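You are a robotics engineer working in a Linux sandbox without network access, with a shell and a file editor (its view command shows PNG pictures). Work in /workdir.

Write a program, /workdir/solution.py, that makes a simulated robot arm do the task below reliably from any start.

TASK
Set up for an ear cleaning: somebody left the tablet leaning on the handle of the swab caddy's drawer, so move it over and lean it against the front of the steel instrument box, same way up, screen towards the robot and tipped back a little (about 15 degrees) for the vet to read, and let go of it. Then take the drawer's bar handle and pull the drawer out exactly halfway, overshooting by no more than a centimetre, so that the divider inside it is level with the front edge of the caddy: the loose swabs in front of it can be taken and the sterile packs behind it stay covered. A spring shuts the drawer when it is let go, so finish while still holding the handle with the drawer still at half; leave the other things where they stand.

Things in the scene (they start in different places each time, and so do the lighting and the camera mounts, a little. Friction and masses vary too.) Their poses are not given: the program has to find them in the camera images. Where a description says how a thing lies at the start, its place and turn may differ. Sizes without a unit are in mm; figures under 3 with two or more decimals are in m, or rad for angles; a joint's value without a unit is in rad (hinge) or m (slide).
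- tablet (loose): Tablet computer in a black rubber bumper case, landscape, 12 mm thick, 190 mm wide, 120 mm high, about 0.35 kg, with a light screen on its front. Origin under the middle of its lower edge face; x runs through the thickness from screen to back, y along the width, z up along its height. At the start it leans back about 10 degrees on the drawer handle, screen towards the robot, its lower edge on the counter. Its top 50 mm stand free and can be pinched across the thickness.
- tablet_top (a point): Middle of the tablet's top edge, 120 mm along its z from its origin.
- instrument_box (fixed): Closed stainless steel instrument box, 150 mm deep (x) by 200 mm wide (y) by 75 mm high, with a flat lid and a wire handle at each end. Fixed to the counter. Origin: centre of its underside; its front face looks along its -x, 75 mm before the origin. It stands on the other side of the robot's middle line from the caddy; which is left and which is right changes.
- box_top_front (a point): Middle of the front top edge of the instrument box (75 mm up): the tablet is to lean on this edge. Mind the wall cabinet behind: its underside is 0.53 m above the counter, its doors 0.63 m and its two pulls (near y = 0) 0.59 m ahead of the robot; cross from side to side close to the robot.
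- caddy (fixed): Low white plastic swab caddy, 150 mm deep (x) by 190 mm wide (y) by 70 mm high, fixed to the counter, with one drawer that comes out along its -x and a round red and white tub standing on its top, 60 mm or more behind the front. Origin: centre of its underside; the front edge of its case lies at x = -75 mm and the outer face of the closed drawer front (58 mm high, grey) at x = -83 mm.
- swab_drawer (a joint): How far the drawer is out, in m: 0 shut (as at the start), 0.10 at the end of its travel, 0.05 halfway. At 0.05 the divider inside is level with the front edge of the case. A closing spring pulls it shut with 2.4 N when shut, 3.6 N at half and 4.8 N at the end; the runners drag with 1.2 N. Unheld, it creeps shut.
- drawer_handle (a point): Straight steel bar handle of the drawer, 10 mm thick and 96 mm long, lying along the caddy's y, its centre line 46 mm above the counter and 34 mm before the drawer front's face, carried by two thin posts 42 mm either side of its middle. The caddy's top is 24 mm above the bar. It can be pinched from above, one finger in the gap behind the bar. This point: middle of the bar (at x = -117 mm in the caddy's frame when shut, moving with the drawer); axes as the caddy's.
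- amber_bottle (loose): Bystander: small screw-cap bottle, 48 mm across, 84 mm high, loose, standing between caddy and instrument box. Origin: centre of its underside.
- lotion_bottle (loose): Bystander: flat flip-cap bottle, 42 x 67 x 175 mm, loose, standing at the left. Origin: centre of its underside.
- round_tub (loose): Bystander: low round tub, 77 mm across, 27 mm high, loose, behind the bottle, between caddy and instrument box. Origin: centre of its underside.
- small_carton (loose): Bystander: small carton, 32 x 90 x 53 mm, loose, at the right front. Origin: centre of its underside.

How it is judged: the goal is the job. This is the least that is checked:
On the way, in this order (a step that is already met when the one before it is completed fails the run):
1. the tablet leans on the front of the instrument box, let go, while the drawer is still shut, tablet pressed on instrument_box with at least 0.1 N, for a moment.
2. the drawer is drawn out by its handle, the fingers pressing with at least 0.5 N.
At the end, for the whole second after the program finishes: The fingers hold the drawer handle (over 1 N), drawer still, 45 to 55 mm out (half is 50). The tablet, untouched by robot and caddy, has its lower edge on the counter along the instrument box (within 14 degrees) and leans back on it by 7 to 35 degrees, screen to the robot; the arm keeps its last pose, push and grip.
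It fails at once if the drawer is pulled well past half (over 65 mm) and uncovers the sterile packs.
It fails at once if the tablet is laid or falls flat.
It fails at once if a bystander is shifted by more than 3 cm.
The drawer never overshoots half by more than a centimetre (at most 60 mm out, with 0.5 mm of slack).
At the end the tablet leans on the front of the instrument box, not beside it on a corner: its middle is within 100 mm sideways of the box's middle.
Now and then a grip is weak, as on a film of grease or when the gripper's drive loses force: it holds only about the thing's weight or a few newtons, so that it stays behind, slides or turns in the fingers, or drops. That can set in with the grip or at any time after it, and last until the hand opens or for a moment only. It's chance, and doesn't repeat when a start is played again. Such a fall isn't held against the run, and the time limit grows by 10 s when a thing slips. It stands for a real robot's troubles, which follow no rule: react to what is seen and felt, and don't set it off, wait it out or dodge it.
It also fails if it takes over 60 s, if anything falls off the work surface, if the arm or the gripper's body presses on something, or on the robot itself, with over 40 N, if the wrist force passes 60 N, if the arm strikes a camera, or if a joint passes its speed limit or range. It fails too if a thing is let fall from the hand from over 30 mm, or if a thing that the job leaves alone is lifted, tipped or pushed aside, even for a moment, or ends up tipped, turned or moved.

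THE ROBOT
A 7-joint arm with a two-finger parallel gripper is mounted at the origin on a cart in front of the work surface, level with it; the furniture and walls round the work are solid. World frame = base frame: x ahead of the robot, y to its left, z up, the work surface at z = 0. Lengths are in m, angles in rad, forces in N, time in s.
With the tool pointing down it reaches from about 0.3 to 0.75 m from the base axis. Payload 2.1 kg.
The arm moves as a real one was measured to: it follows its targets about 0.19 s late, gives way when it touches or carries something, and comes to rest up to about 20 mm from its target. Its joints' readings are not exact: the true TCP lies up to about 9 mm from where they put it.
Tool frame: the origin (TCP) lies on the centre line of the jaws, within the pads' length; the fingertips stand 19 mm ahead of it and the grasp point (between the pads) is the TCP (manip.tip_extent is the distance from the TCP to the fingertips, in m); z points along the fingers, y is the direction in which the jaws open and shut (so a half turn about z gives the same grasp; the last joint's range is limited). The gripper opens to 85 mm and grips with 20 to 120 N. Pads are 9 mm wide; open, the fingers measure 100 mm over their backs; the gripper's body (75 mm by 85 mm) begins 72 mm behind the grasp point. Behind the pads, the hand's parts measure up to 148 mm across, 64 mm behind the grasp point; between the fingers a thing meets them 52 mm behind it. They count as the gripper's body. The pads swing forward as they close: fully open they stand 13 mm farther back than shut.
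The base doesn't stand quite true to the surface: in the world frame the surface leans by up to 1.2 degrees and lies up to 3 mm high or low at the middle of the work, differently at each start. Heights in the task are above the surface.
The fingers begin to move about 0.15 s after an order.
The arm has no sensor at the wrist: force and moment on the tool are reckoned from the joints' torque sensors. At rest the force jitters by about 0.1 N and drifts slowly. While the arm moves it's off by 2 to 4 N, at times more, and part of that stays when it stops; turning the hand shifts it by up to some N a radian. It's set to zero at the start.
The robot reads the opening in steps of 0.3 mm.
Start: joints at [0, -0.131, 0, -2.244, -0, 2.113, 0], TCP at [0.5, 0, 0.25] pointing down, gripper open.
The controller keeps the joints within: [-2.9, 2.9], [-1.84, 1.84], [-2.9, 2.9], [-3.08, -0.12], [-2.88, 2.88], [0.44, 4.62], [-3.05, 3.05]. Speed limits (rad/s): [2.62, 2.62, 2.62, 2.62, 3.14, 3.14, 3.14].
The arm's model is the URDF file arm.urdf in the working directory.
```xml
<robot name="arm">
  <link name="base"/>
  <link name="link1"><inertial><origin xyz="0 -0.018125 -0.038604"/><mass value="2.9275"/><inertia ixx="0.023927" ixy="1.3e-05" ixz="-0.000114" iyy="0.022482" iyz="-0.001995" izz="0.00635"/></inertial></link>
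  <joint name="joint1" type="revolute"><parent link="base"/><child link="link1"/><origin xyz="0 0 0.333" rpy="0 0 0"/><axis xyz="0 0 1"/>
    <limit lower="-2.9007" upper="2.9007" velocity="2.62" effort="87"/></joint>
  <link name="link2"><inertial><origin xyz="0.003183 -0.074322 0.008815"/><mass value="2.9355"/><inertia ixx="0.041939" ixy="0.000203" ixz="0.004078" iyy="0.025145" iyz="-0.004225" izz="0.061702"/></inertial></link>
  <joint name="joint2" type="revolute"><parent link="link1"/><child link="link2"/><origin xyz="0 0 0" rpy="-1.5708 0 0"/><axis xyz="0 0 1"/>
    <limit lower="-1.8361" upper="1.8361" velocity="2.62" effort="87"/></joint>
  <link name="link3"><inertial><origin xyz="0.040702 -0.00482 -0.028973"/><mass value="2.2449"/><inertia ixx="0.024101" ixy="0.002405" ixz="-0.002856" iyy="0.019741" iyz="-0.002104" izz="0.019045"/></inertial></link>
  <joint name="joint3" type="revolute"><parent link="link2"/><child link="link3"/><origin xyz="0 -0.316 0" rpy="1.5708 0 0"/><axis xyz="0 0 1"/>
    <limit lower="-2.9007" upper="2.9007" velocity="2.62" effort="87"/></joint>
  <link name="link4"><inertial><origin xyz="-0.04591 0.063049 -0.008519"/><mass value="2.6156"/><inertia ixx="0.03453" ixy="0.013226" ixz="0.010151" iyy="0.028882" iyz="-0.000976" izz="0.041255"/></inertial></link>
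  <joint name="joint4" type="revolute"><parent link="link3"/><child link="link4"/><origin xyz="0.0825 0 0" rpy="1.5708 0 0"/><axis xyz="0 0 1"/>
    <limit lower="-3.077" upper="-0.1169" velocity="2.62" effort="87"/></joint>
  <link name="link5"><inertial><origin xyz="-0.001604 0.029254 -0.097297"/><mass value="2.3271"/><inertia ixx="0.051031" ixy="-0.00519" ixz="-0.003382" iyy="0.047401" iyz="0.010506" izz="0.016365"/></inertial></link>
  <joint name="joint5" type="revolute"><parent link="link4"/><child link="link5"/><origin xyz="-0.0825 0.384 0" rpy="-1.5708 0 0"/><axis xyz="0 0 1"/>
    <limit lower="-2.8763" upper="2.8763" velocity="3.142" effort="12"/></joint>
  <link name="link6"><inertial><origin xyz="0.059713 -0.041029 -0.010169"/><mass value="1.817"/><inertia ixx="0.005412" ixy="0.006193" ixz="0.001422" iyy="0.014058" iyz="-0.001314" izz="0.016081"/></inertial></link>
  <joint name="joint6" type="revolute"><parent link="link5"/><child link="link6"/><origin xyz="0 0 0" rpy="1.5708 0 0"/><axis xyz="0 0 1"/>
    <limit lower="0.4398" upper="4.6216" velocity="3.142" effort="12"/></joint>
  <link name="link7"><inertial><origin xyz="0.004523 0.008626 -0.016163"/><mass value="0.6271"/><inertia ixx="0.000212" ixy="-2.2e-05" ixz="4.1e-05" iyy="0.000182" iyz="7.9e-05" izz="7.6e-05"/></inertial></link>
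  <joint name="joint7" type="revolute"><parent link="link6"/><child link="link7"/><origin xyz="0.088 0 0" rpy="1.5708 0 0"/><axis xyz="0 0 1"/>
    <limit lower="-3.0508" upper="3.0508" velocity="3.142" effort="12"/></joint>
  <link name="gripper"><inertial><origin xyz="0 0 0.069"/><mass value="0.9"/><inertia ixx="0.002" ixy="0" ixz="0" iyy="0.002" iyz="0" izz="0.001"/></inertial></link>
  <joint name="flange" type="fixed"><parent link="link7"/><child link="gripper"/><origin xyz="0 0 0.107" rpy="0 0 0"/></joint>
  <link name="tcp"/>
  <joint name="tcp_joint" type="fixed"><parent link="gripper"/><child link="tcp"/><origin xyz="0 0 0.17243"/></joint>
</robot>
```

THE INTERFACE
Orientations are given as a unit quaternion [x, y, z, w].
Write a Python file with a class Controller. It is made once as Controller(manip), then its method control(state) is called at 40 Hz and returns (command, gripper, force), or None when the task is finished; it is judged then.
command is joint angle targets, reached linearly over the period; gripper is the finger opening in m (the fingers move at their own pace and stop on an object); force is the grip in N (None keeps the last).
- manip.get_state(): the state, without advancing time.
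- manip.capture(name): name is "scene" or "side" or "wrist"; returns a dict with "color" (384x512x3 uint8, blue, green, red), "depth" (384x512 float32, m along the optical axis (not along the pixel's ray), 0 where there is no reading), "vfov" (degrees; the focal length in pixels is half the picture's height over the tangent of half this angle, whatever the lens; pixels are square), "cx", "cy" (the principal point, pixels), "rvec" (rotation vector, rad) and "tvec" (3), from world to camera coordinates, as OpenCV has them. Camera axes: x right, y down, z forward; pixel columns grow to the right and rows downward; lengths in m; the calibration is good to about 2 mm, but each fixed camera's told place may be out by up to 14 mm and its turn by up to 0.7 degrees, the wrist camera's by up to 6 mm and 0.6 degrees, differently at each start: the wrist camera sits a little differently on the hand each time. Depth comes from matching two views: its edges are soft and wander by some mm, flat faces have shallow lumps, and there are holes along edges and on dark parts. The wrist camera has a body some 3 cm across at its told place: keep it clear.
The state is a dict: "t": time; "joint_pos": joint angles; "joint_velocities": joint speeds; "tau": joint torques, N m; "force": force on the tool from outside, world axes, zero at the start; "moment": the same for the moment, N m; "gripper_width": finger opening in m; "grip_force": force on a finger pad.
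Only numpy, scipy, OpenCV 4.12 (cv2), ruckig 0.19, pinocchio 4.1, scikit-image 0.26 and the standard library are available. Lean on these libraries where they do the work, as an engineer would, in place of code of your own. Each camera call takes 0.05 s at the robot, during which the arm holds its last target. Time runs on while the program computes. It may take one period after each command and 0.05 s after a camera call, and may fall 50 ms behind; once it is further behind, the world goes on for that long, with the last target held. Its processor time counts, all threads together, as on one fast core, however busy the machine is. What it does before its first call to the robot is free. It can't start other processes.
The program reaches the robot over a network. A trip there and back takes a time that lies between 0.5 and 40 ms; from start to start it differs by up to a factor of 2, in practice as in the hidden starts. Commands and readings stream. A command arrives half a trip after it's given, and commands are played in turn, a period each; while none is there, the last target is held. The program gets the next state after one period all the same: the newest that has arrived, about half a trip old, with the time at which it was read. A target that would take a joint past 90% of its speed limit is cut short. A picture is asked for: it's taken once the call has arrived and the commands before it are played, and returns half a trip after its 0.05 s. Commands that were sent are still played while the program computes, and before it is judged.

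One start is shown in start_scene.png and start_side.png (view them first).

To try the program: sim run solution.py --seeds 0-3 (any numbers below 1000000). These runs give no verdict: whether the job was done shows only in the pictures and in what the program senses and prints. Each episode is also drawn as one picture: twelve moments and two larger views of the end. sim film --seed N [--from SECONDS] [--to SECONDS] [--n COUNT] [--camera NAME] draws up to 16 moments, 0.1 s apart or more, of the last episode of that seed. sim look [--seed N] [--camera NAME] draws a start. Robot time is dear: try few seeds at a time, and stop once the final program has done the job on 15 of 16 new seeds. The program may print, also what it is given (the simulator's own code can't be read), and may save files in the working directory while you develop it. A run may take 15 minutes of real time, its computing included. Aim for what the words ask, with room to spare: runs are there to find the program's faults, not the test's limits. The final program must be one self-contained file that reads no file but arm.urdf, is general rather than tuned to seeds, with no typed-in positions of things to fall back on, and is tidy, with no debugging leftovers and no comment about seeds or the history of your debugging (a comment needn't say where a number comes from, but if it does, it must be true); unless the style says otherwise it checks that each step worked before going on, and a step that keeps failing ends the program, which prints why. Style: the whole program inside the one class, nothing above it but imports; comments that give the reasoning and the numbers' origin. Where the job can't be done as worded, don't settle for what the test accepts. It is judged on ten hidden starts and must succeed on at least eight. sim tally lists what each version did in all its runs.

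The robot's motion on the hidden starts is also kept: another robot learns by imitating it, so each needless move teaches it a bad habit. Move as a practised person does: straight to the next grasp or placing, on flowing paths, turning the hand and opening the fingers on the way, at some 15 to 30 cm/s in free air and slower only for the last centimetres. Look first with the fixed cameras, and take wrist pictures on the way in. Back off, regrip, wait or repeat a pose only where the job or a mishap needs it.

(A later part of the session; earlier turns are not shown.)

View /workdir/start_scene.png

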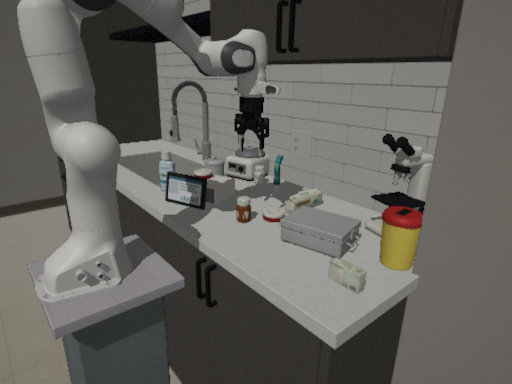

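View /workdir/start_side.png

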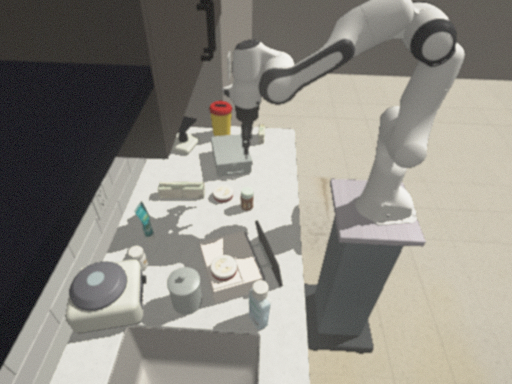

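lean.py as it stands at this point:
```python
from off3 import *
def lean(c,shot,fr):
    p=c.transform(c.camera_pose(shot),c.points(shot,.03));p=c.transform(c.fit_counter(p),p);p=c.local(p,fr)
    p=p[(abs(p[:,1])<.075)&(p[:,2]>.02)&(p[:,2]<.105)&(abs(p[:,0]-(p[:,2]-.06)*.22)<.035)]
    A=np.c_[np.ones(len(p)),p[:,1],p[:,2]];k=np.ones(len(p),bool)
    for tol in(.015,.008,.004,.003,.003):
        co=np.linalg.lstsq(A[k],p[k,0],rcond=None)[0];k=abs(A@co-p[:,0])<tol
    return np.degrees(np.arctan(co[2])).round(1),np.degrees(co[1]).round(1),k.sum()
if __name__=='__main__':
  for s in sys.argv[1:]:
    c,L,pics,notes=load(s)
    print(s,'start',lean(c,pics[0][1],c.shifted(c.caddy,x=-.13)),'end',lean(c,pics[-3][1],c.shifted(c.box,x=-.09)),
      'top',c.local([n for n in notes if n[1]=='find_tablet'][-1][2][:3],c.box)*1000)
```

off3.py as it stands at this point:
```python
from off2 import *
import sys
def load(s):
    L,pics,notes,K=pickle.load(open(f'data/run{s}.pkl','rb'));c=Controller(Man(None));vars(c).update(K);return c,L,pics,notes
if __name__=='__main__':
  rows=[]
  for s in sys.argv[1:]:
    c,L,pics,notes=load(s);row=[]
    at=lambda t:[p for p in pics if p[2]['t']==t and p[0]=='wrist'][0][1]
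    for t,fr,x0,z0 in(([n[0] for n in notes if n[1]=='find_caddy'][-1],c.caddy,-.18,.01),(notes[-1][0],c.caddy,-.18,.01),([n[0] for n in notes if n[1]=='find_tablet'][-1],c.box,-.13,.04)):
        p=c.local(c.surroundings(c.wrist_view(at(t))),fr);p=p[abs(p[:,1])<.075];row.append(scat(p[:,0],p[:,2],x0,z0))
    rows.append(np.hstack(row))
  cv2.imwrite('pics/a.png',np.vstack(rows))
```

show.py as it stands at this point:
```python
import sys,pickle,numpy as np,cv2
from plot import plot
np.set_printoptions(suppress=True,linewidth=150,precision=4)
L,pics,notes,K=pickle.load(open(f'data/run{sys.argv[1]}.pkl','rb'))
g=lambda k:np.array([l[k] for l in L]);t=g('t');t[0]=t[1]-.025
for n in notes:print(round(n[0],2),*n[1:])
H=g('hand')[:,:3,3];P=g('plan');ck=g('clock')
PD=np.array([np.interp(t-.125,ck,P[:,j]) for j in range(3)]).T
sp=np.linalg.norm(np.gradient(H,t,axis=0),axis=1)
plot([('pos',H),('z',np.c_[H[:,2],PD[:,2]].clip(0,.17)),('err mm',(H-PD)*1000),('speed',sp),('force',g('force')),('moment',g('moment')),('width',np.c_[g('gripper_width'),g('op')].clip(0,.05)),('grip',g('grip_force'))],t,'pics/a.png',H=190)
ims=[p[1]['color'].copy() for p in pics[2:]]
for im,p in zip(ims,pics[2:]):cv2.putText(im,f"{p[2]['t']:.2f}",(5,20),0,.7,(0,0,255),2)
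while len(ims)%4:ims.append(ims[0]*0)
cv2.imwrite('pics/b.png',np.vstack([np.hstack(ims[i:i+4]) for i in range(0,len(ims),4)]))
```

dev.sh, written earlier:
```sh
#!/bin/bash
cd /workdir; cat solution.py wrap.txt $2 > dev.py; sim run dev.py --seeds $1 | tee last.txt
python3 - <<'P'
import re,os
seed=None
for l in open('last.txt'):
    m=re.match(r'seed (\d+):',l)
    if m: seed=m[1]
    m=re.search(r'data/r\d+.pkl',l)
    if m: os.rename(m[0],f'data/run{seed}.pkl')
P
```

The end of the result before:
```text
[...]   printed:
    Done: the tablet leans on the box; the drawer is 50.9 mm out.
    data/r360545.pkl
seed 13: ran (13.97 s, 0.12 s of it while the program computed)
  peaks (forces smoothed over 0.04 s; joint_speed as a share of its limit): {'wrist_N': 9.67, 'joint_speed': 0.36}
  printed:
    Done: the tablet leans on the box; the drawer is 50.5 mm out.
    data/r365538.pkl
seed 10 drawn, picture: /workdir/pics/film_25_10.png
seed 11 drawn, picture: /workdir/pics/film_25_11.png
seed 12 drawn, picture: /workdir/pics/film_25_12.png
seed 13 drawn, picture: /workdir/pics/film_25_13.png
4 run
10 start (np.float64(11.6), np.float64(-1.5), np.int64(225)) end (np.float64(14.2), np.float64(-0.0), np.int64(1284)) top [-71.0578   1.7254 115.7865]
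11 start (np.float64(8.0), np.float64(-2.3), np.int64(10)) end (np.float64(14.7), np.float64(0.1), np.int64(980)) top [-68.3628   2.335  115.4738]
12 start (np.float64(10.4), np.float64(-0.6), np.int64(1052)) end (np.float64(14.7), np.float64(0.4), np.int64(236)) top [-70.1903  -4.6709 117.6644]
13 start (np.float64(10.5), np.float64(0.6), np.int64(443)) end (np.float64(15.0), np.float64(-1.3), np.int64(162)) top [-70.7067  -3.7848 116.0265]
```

```bash
cd /workdir; (cat fake.txt; cat <<'E'
WHEN={1:1.3};HIDE=set()
_run = _Base.run
def _held(s):
    yield from _run(s)
    a = s.hand().translation; cmd = s.log[-1]['cmd']; s.servo = lambda: cmd
    yield from s.until(s.clock + 1.3)
    print('after hold: moved mm', np.linalg.norm(s.hand().translation - a) * 1000, 'drawer', s.find_drawer((yield from s.look()), s.caddy), 'grip', s.state['grip_force'])
_Base.run = _held
E
) > f4.txt; ./dev.sh 14-15 f4.txt; python3 lean.py 14 15
cat > clr.py <<'E'
from off3 import *
import pinocchio as pin
for s in sys.argv[1:]:
    c,L,pics,notes=load(s);h=[n[0] for n in notes if n[1]=='find_held'];O=c.obstacles
    far=O[(np.abs(c.local(O,c.box)[:,:2])>[.09,.11]).any(1)&(np.abs(c.local(O,c.shifted(c.caddy,x=-.03))[:,:2])>[.12,.11]).any(1)]
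    g=[];z=[]
    for l in L:
        if h[0]<l['t']<h[-1]+.5:
            R=l['hand'][:3,:3]@c.hand_axes().T;p=(far-l['hand'][:3,3])@R
            g.append(np.hypot(np.maximum(abs(p[:,0])-.006,0),np.maximum(abs(p[:,1])-.095,0)).min())
    cmd=np.array([l['cmd'] for l in L])
    # bystander pixels: start vs end height maps from the side camera
    print(s,'min gap to bystanders mm',round(min(g)*1000),'max joint step',np.abs(np.diff(cmd,axis=0)).max().round(3),'j range',cmd.min(0).round(1),cmd.max(0).round(1))
E
python3 clr.py 0 2 3 4 5 7 10 11 12 13 14 15; python3 show.py 14 >/dev/null
```

View /workdir/pics/a.png

```text
seed 14: ran (15.82 s, 0.09 s of it while the program computed)
  peaks (forces smoothed over 0.04 s; joint_speed as a share of its limit): {'wrist_N': 10.08, 'joint_speed': 0.32}
  printed:
    fake slip 4.32
    The grip on the tablet is not sound: taking it again.
    Done: the tablet leans on the box; the drawer is 50.5 mm out.
    after hold: moved mm 0.011847224128858205 drawer 0.050523632295713036 grip 42.02489957213402
    data/r361175.pkl
seed 15: ran (16.45 s, 0.07 s of it while the program computed)
  peaks (forces smoothed over 0.04 s; joint_speed as a share of its limit): {'wrist_N': 10.11, 'joint_speed': 0.31}
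  printed:
    fake slip 4.4
    The grip on the tablet is not sound: taking it again.
    Done: the tablet leans on the box; the drawer is 51.0 mm out.
    after hold: moved mm 0.002194307625877112 drawer 0.05102636568585729 grip 42.20011577010155
    data/r371671.pkl
seed 14 drawn, picture: /workdir/pics/film_27_14.png
seed 15 drawn, picture: /workdir/pics/film_27_15.png
2 run
14 start (np.float64(10.2), np.float64(-0.8), np.int64(1174)) end (np.float64(17.4), np.float64(0.0), np.int64(579)) top [-69.4875  -3.7591 116.8373]
15 start (np.float64(10.7), np.float64(0.1), np.int64(250)) end (np.float64(12.3), np.float64(0.1), np.int64(952)) top [-70.7367   2.9295 117.3161]
0 min gap to bystanders mm 30 max joint step 0.059 j range [-0.2 -0.3 -0.  -2.7 -0.1  2.1 -1.9] [ 0.8  0.1  0.  -2.3  0.2  2.7  0. ]
2 min gap to bystanders mm 40 max joint step 0.062 j range [-0.3 -0.2 -0.  -2.6 -0.   2.  -1.6] [ 0.6  0.3  0.  -2.   0.2  2.7 -0. ]
3 min gap to bystanders mm 62 max joint step 0.058 j range [-0.7 -0.2 -0.  -2.6 -0.1  2.1  0. ] [ 0.5  0.3  0.  -1.9  0.2  2.7  2.2]
4 min gap to bystanders mm 15 max joint step 0.065 j range [-0.3 -0.2 -0.  -2.5 -0.1  2.  -1.7] [ 0.5  0.3  0.  -1.9  0.1  2.6  0. ]
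5 min gap to bystanders mm 73 max joint step 0.06 j range [-0.6 -0.2 -0.  -2.7 -0.1  2.1 -0. ] [ 0.4  0.3  0.  -2.   0.2  2.7  2.2]
7 min gap to bystanders mm 32 max joint step 0.059 j range [-0.5 -0.3 -0.  -2.8 -0.1  2.1 -0. ] [ 0.4  0.2  0.  -2.2  0.1  2.8  1.8]
10 min gap to bystanders mm 55 max joint step 0.056 j range [-0.4 -0.2 -0.  -2.5 -0.2  2.  -2.1] [ 0.5  0.3  0.  -1.9  0.1  2.6  0. ]
11 min gap to bystanders mm 57 max joint step 0.058 j range [-0.5 -0.3 -0.  -2.7 -0.1  2.  -1.8] [ 0.8  0.3  0.  -2.   0.2  2.7  0. ]
12 min gap to bystanders mm 76 max joint step 0.056 j range [-0.5 -0.2 -0.  -2.7 -0.1  2.   0. ] [ 0.4  0.3  0.  -2.   0.2  2.7  2.1]
13 min gap to bystanders mm 29 max joint step 0.064 j range [-0.6 -0.2 -0.  -2.7 -0.1  2.  -0. ] [ 0.4  0.4  0.  -1.8  0.2  2.7  2.2]
14 min gap to bystanders mm 30 max joint step 0.064 j range [-0.5 -0.2 -0.  -2.7 -0.1  2.   0. ] [ 0.4  0.2  0.  -2.1  0.1  2.7  1.8]
15 min gap to bystanders mm 28 max joint step 0.061 j range [-0.4 -0.2 -0.  -2.5 -0.1  2.  -1.8] [ 0.6  0.3  0.  -2.   0.1  2.7 -0. ]
```

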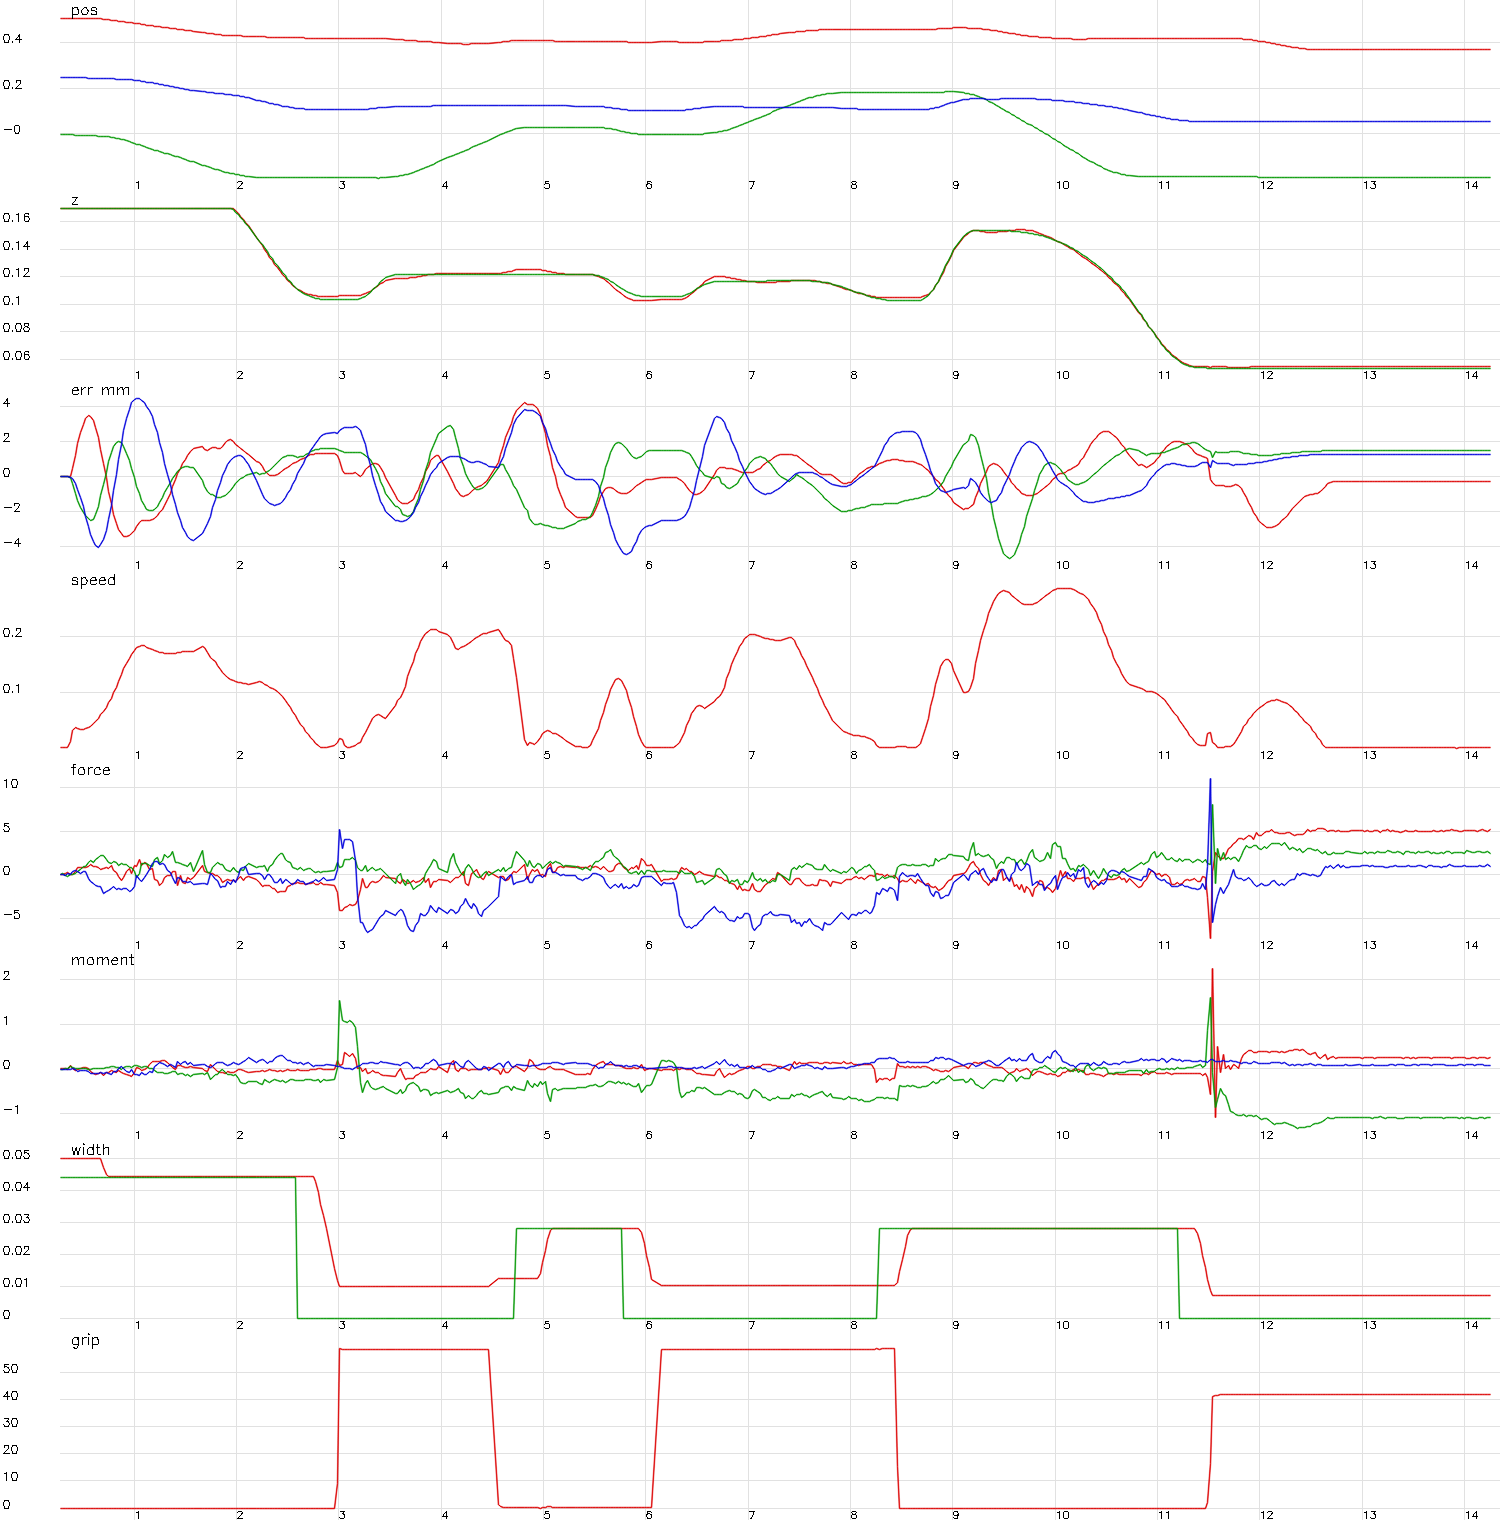

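```bash
cd /workdir; md5sum solution.py; sim run solution.py --seeds 100-107 | grep -v '^  printed'
```

```text
ab010de6088b27fb86e47e62f049e5c9  solution.py
seed 100: ran (13.09 s, 0.23 s of it while the program computed)
  peaks (forces smoothed over 0.04 s; joint_speed as a share of its limit): {'wrist_N': 8.46, 'joint_speed': 0.28}
    Done: the tablet leans on the box; the drawer is 50.8 mm out.
seed 101: ran (13.83 s, 0.23 s of it while the program computed)
  peaks (forces smoothed over 0.04 s; joint_speed as a share of its limit): {'wrist_N': 7.9, 'joint_speed': 0.33}
    Done: the tablet leans on the box; the drawer is 50.9 mm out.
seed 102: ran (13.97 s, 0.19 s of it while the program computed)
  peaks (forces smoothed over 0.04 s; joint_speed as a share of its limit): {'wrist_N': 10.42, 'joint_speed': 0.34}
    Done: the tablet leans on the box; the drawer is 50.0 mm out.
seed 103: ran (13.32 s, 0.12 s of it while the program computed)
  peaks (forces smoothed over 0.04 s; joint_speed as a share of its limit): {'wrist_N': 12.71, 'joint_speed': 0.29}
    Done: the tablet leans on the box; the drawer is 49.9 mm out.
seed 104: ran (12.05 s, 0.1 s of it while the program computed)
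  peaks (forces smoothed over 0.04 s; joint_speed as a share of its limit): {'wrist_N': 8.98, 'joint_speed': 0.33}
    Done: the tablet leans on the box; the drawer is 50.1 mm out.
seed 105: ran (12.99 s, 0.17 s of it while the program computed)
  peaks (forces smoothed over 0.04 s; joint_speed as a share of its limit): {'wrist_N': 9.1, 'joint_speed': 0.31}
    Done: the tablet leans on the box; the drawer is 50.9 mm out.
seed 106: ran (13.33 s, 0.12 s of it while the program computed)
  peaks (forces smoothed over 0.04 s; joint_speed as a share of its limit): {'wrist_N': 5.67, 'joint_speed': 0.33}
    Done: the tablet leans on the box; the drawer is 50.6 mm out.
seed 107: ran (13.32 s, 0.11 s of it while the program computed)
  peaks (forces smoothed over 0.04 s; joint_speed as a share of its limit): {'wrist_N': 8.77, 'joint_speed': 0.32}
    Done: the tablet leans on the box; the drawer is 49.6 mm out.
seed 100 drawn, picture: /workdir/pics/film_35_100.png
seed 101 drawn, picture: /workdir/pics/film_35_101.png
seed 102 drawn, picture: /workdir/pics/film_35_102.png
seed 103 drawn, picture: /workdir/pics/film_35_103.png
seed 104 drawn, picture: /workdir/pics/film_35_104.png
seed 105 drawn, picture: /workdir/pics/film_35_105.png
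seed 106 drawn, picture: /workdir/pics/film_35_106.png
seed 107 drawn, picture: /workdir/pics/film_35_107.png
8 run
```

```bash
cd /workdir; sim run solution.py --seeds 108-115 | grep -v '^  printed\|drawn'; python3 - <<'E'
import cv2,glob,numpy as np
for name,r in(('a',range(100,108)),('b',range(108,116))):
    ims=[]
    for s in r:
        im=cv2.imread(glob.glob(f'pics/film_*_{s}.png')[0])
        a=np.vstack([im[:225,:300],im[450:675,900:]]);x=np.hstack([a,im[675:,150:600],im[675:,700:1000]]);cv2.putText(x,str(s),(320,40),0,1,(0,0,255),2);ims.append(x)
    cv2.imwrite(f'pics/{name}.png',np.vstack([np.hstack(ims[i:i+2]) for i in(0,2,4,6)]))
E
```

View /workdir/pics/a.png

View /workdir/pics/b.png

```text
seed 108: ran (14.61 s, 0.12 s of it while the program computed)
  peaks (forces smoothed over 0.04 s; joint_speed as a share of its limit): {'wrist_N': 10.85, 'joint_speed': 0.32}
    Done: the tablet leans on the box; the drawer is 50.3 mm out.
seed 109: ran (13.18 s, 0.12 s of it while the program computed)
  peaks (forces smoothed over 0.04 s; joint_speed as a share of its limit): {'wrist_N': 8.44, 'joint_speed': 0.29}
    Done: the tablet leans on the box; the drawer is 49.9 mm out.
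seed 110: ran (12.96 s, 0.12 s of it while the program computed)
  peaks (forces smoothed over 0.04 s; joint_speed as a share of its limit): {'wrist_N': 6.26, 'joint_speed': 0.38}
    Done: the tablet leans on the box; the drawer is 50.3 mm out.
seed 111: ran (12.55 s, 0.13 s of it while the program computed)
  peaks (forces smoothed over 0.04 s; joint_speed as a share of its limit): {'wrist_N': 6.39, 'joint_speed': 0.41}
    Done: the tablet leans on the box; the drawer is 50.9 mm out.
seed 112: ran (13.0 s, 0.09 s of it while the program computed)
  peaks (forces smoothed over 0.04 s; joint_speed as a share of its limit): {'wrist_N': 11.72, 'joint_speed': 0.31}
    Done: the tablet leans on the box; the drawer is 49.4 mm out.
seed 113: ran (12.04 s, 0.09 s of it while the program computed)
  peaks (forces smoothed over 0.04 s; joint_speed as a share of its limit): {'wrist_N': 5.28, 'joint_speed': 0.32}
    Done: the tablet leans on the box; the drawer is 50.6 mm out.
seed 114: ran (13.09 s, 0.12 s of it while the program computed)
  peaks (forces smoothed over 0.04 s; joint_speed as a share of its limit): {'wrist_N': 9.43, 'joint_speed': 0.36}
    Done: the tablet leans on the box; the drawer is 51.9 mm out.
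seed 115: ran (13.0 s, 0.12 s of it while the program computed)
  peaks (forces smoothed over 0.04 s; joint_speed as a share of its limit): {'wrist_N': 9.46, 'joint_speed': 0.37}
    Done: the tablet leans on the box; the drawer is 50.4 mm out.
8 run
```

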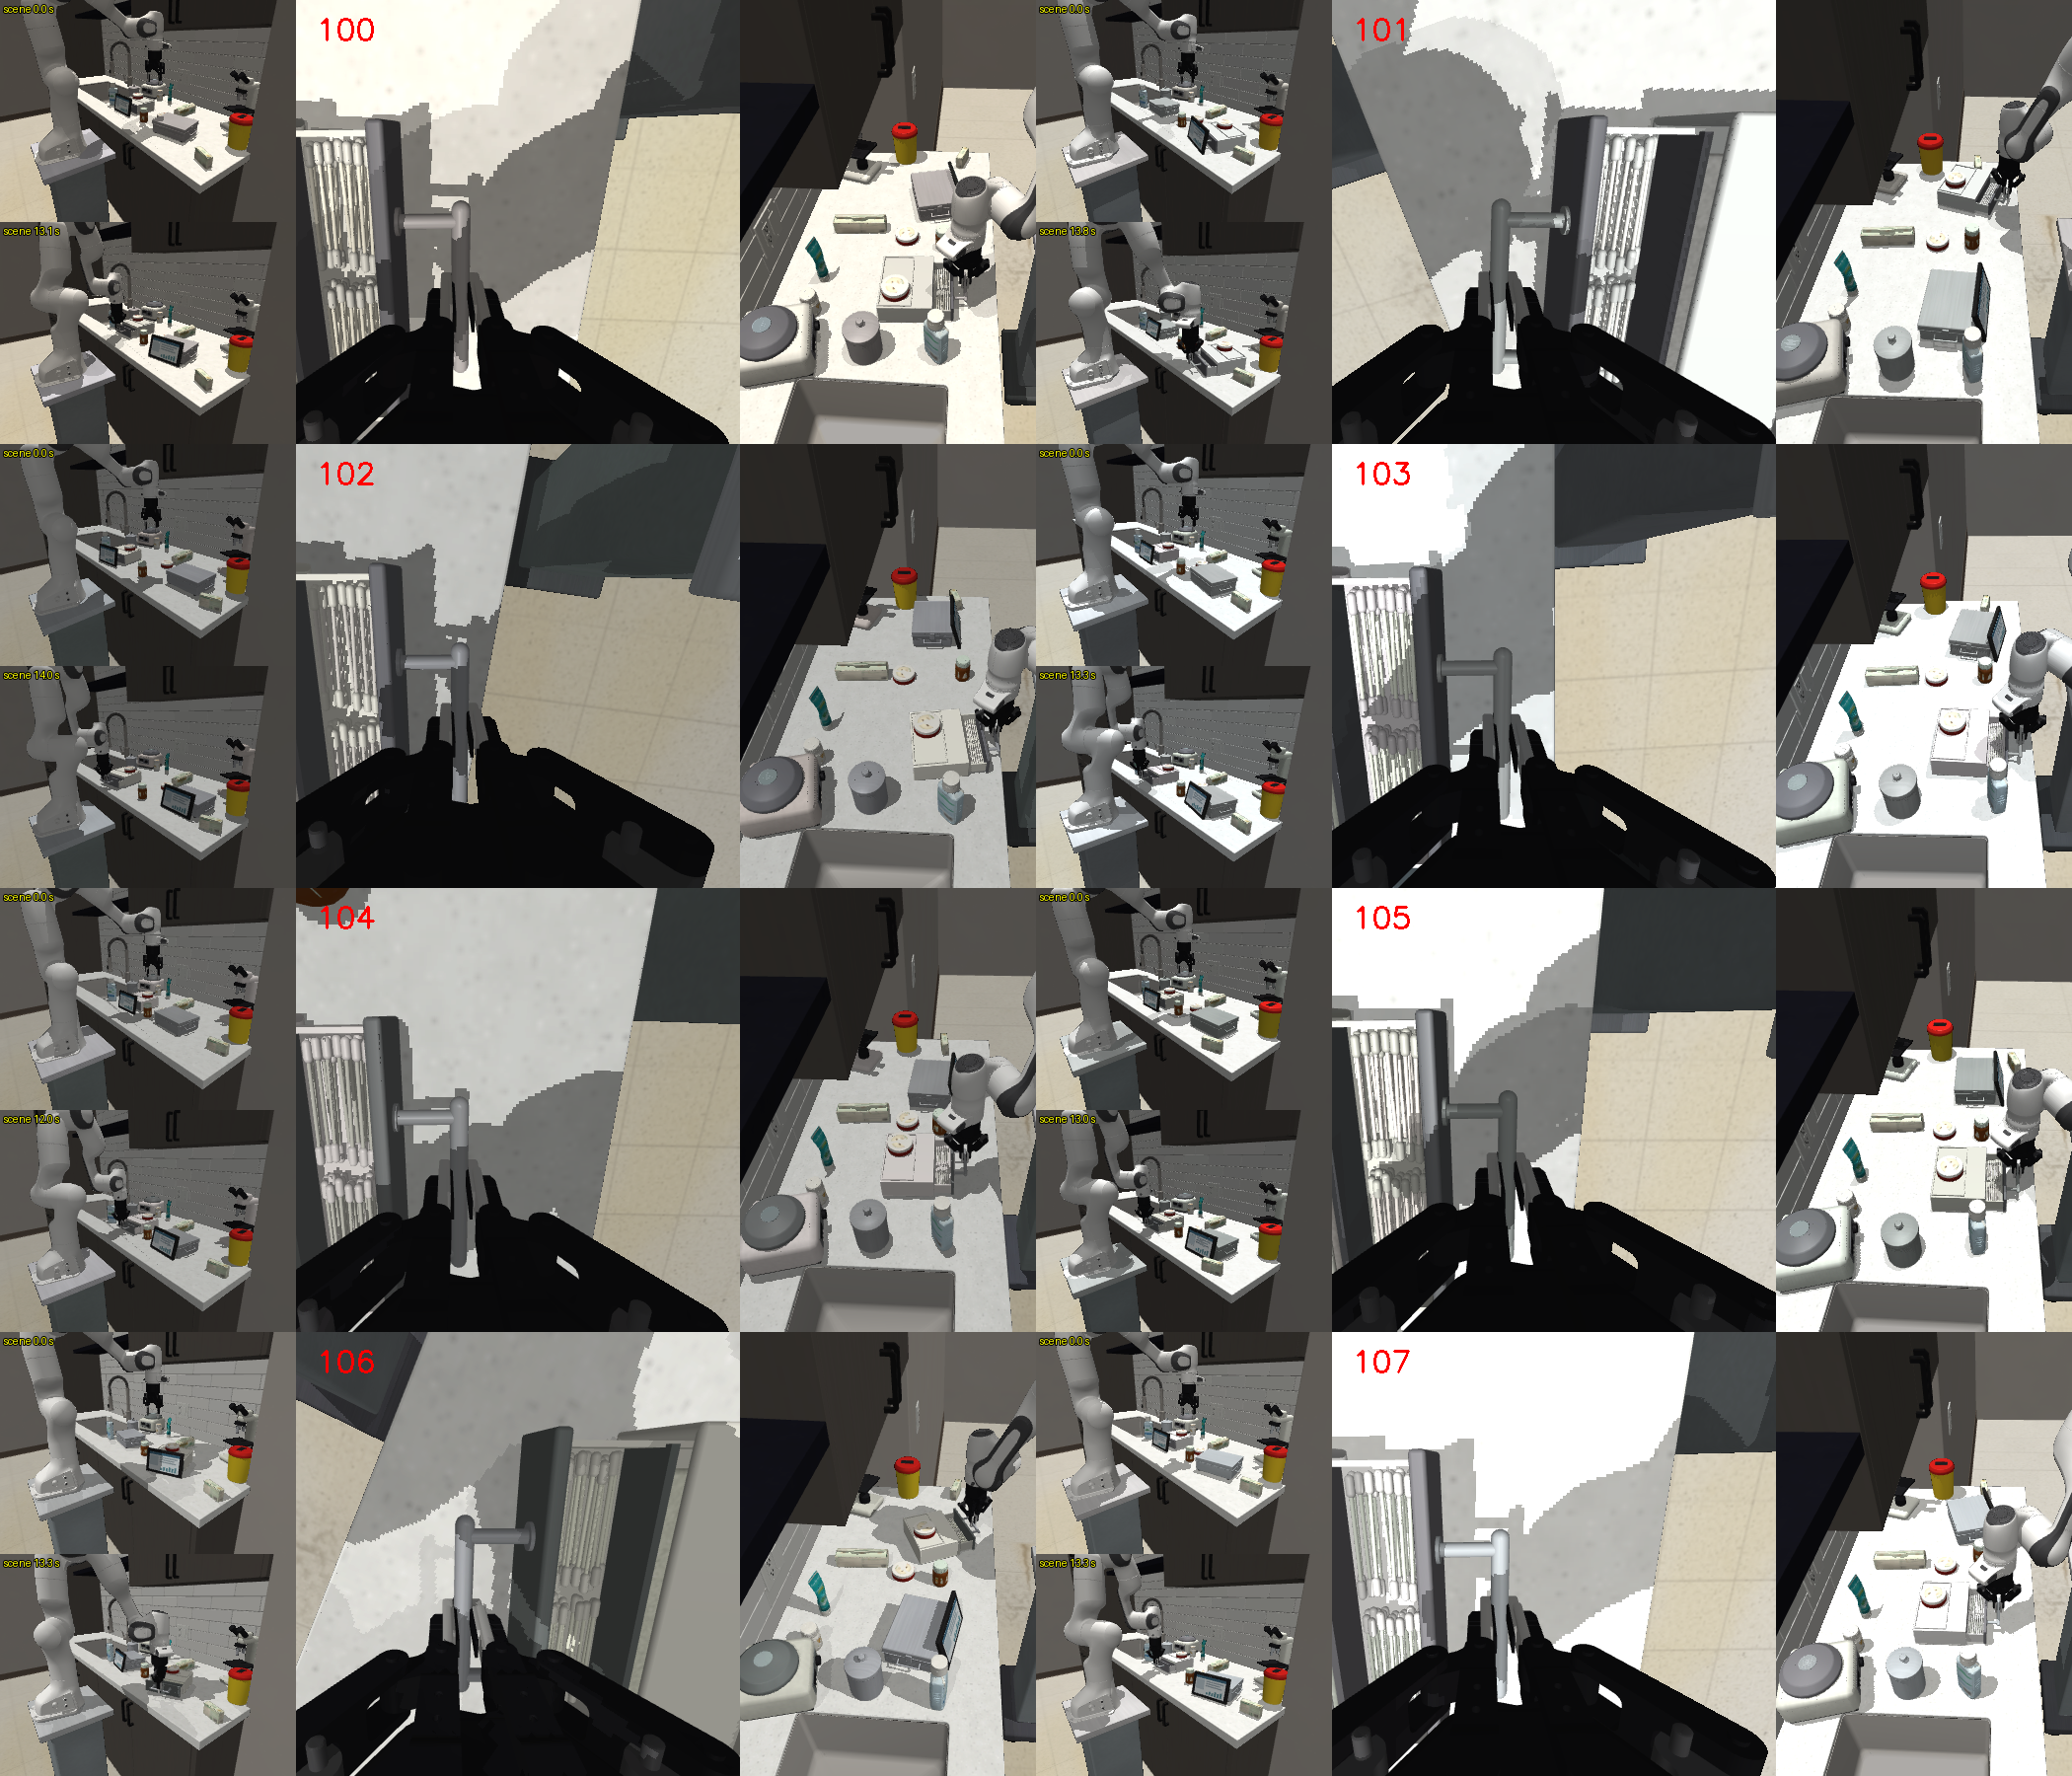

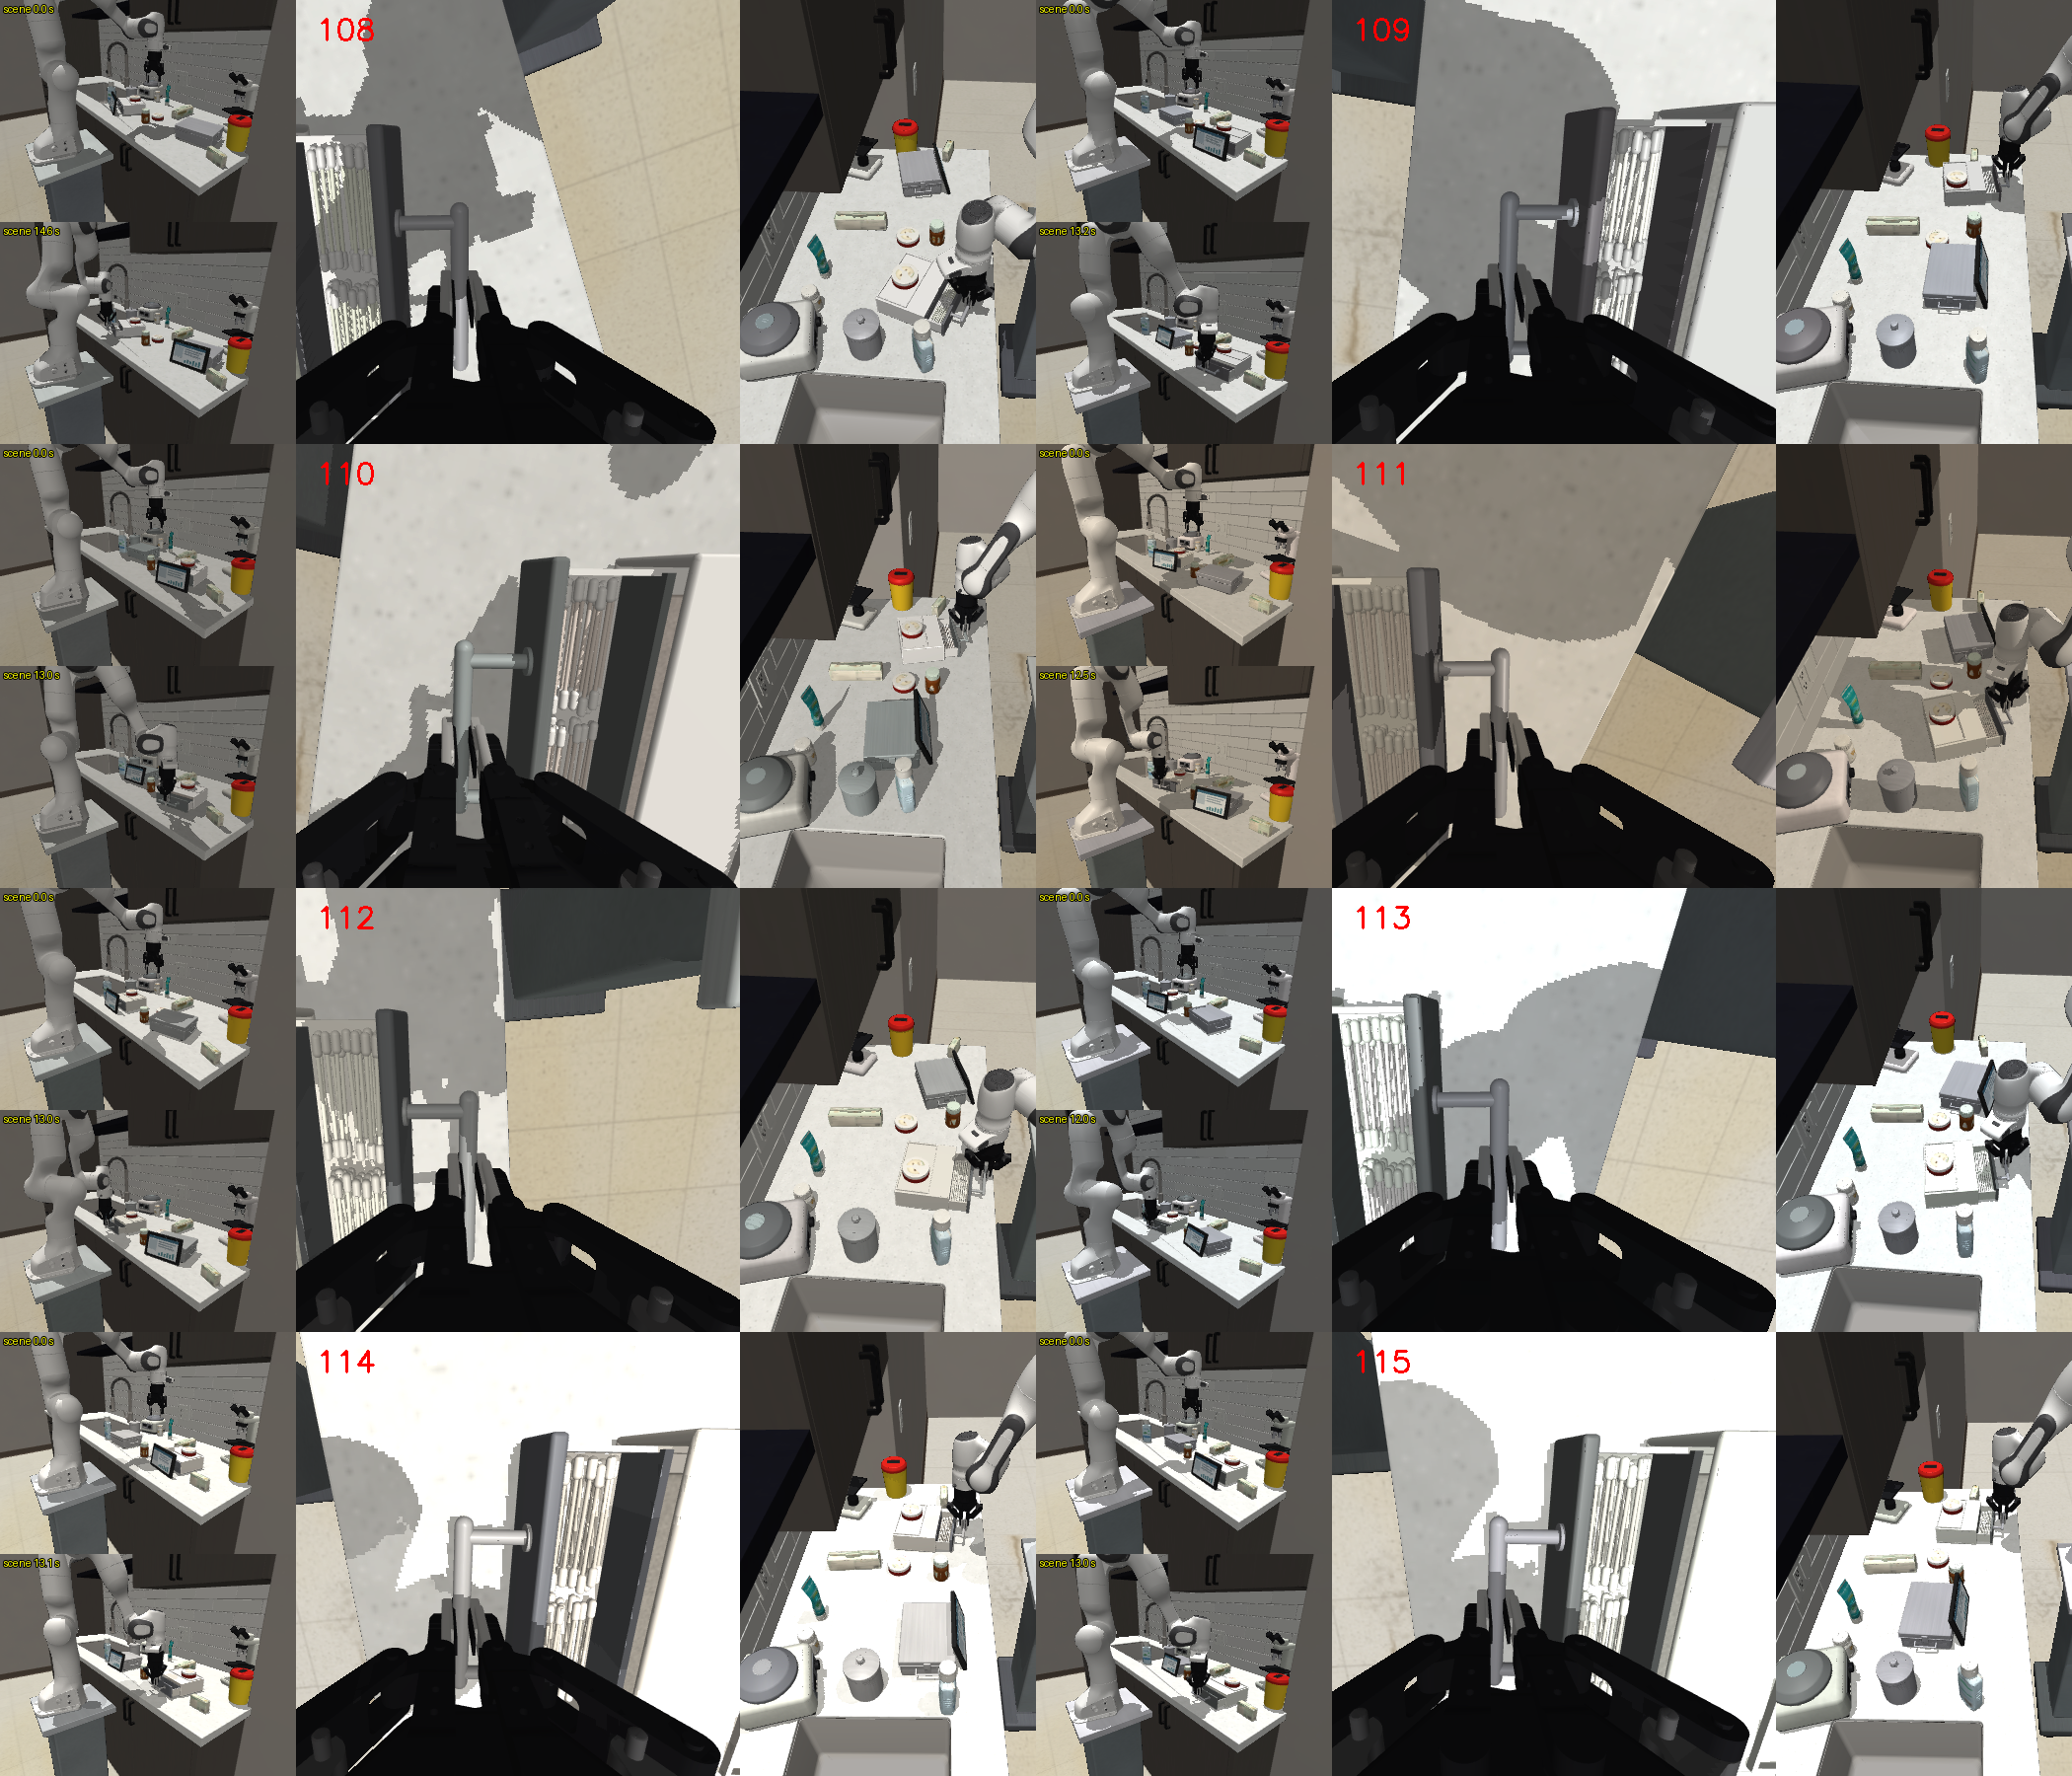

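```bash
cd /workdir; mkdir -p dev_files; mv probe.py core.py viz.py v[2-6].py plot.py fit*.py off*.py show.py lean.py clr.py dev.py dev.sh wrap.txt fake.txt f[1-4].txt last.txt data dev_files/; rm -rf __pycache__; md5sum solution.py; ls; sim tally
```

```text
ab010de6088b27fb86e47e62f049e5c9  solution.py
arm.urdf
dev_files
pics
solution.py
start_scene.png
start_side.png
version 1, probe.py: 8 runs, on seeds 0-7; peak wrist force 0 N, highest fall 0 mm, largest shift of a thing to be left alone 0 mm
version 2, core.py: 2 runs, on seeds 1-2; peak wrist force 1 N, highest fall 0 mm, largest shift of a thing to be left alone 0 mm
version 3, dev.py: 1 runs, on seeds 1; peak wrist force 6 N, highest fall 0 mm, largest shift of a thing to be left alone 0 mm
version 4, dev.py: 4 runs, on seeds 0,4,6-7; peak wrist force 13 N, highest fall 0 mm, largest shift of a thing to be left alone 0 mm
version 5, dev.py: 3 runs, on seeds 0,2-3; peak wrist force 12 N, highest fall 0 mm, largest shift of a thing to be left alone 0 mm
version 6, dev.py: 1 runs, on seeds 5; peak wrist force 10 N, highest fall 0 mm, largest shift of a thing to be left alone 0 mm
version 7, dev.py: 1 runs, on seeds 4; peak wrist force 10 N, highest fall 0 mm, largest shift of a thing to be left alone 0 mm
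version 8, dev.py: 1 runs, on seeds 7; peak wrist force 12 N, highest fall 0 mm, largest shift of a thing to be left alone 0 mm
version 9, dev.py: 4 runs, on seeds 10-13; peak wrist force 11 N, highest fall 0 mm, largest shift of a thing to be left alone 0 mm
version 10, dev.py: 2 runs, on seeds 14-15; peak wrist force 10 N, highest fall 0 mm, largest shift of a thing to be left alone 0 mm
version 11, solution.py as it stands: 16 runs, on seeds 100-115; peak wrist force 13 N, highest fall 0 mm, largest shift of a thing to be left alone 0 mm
```

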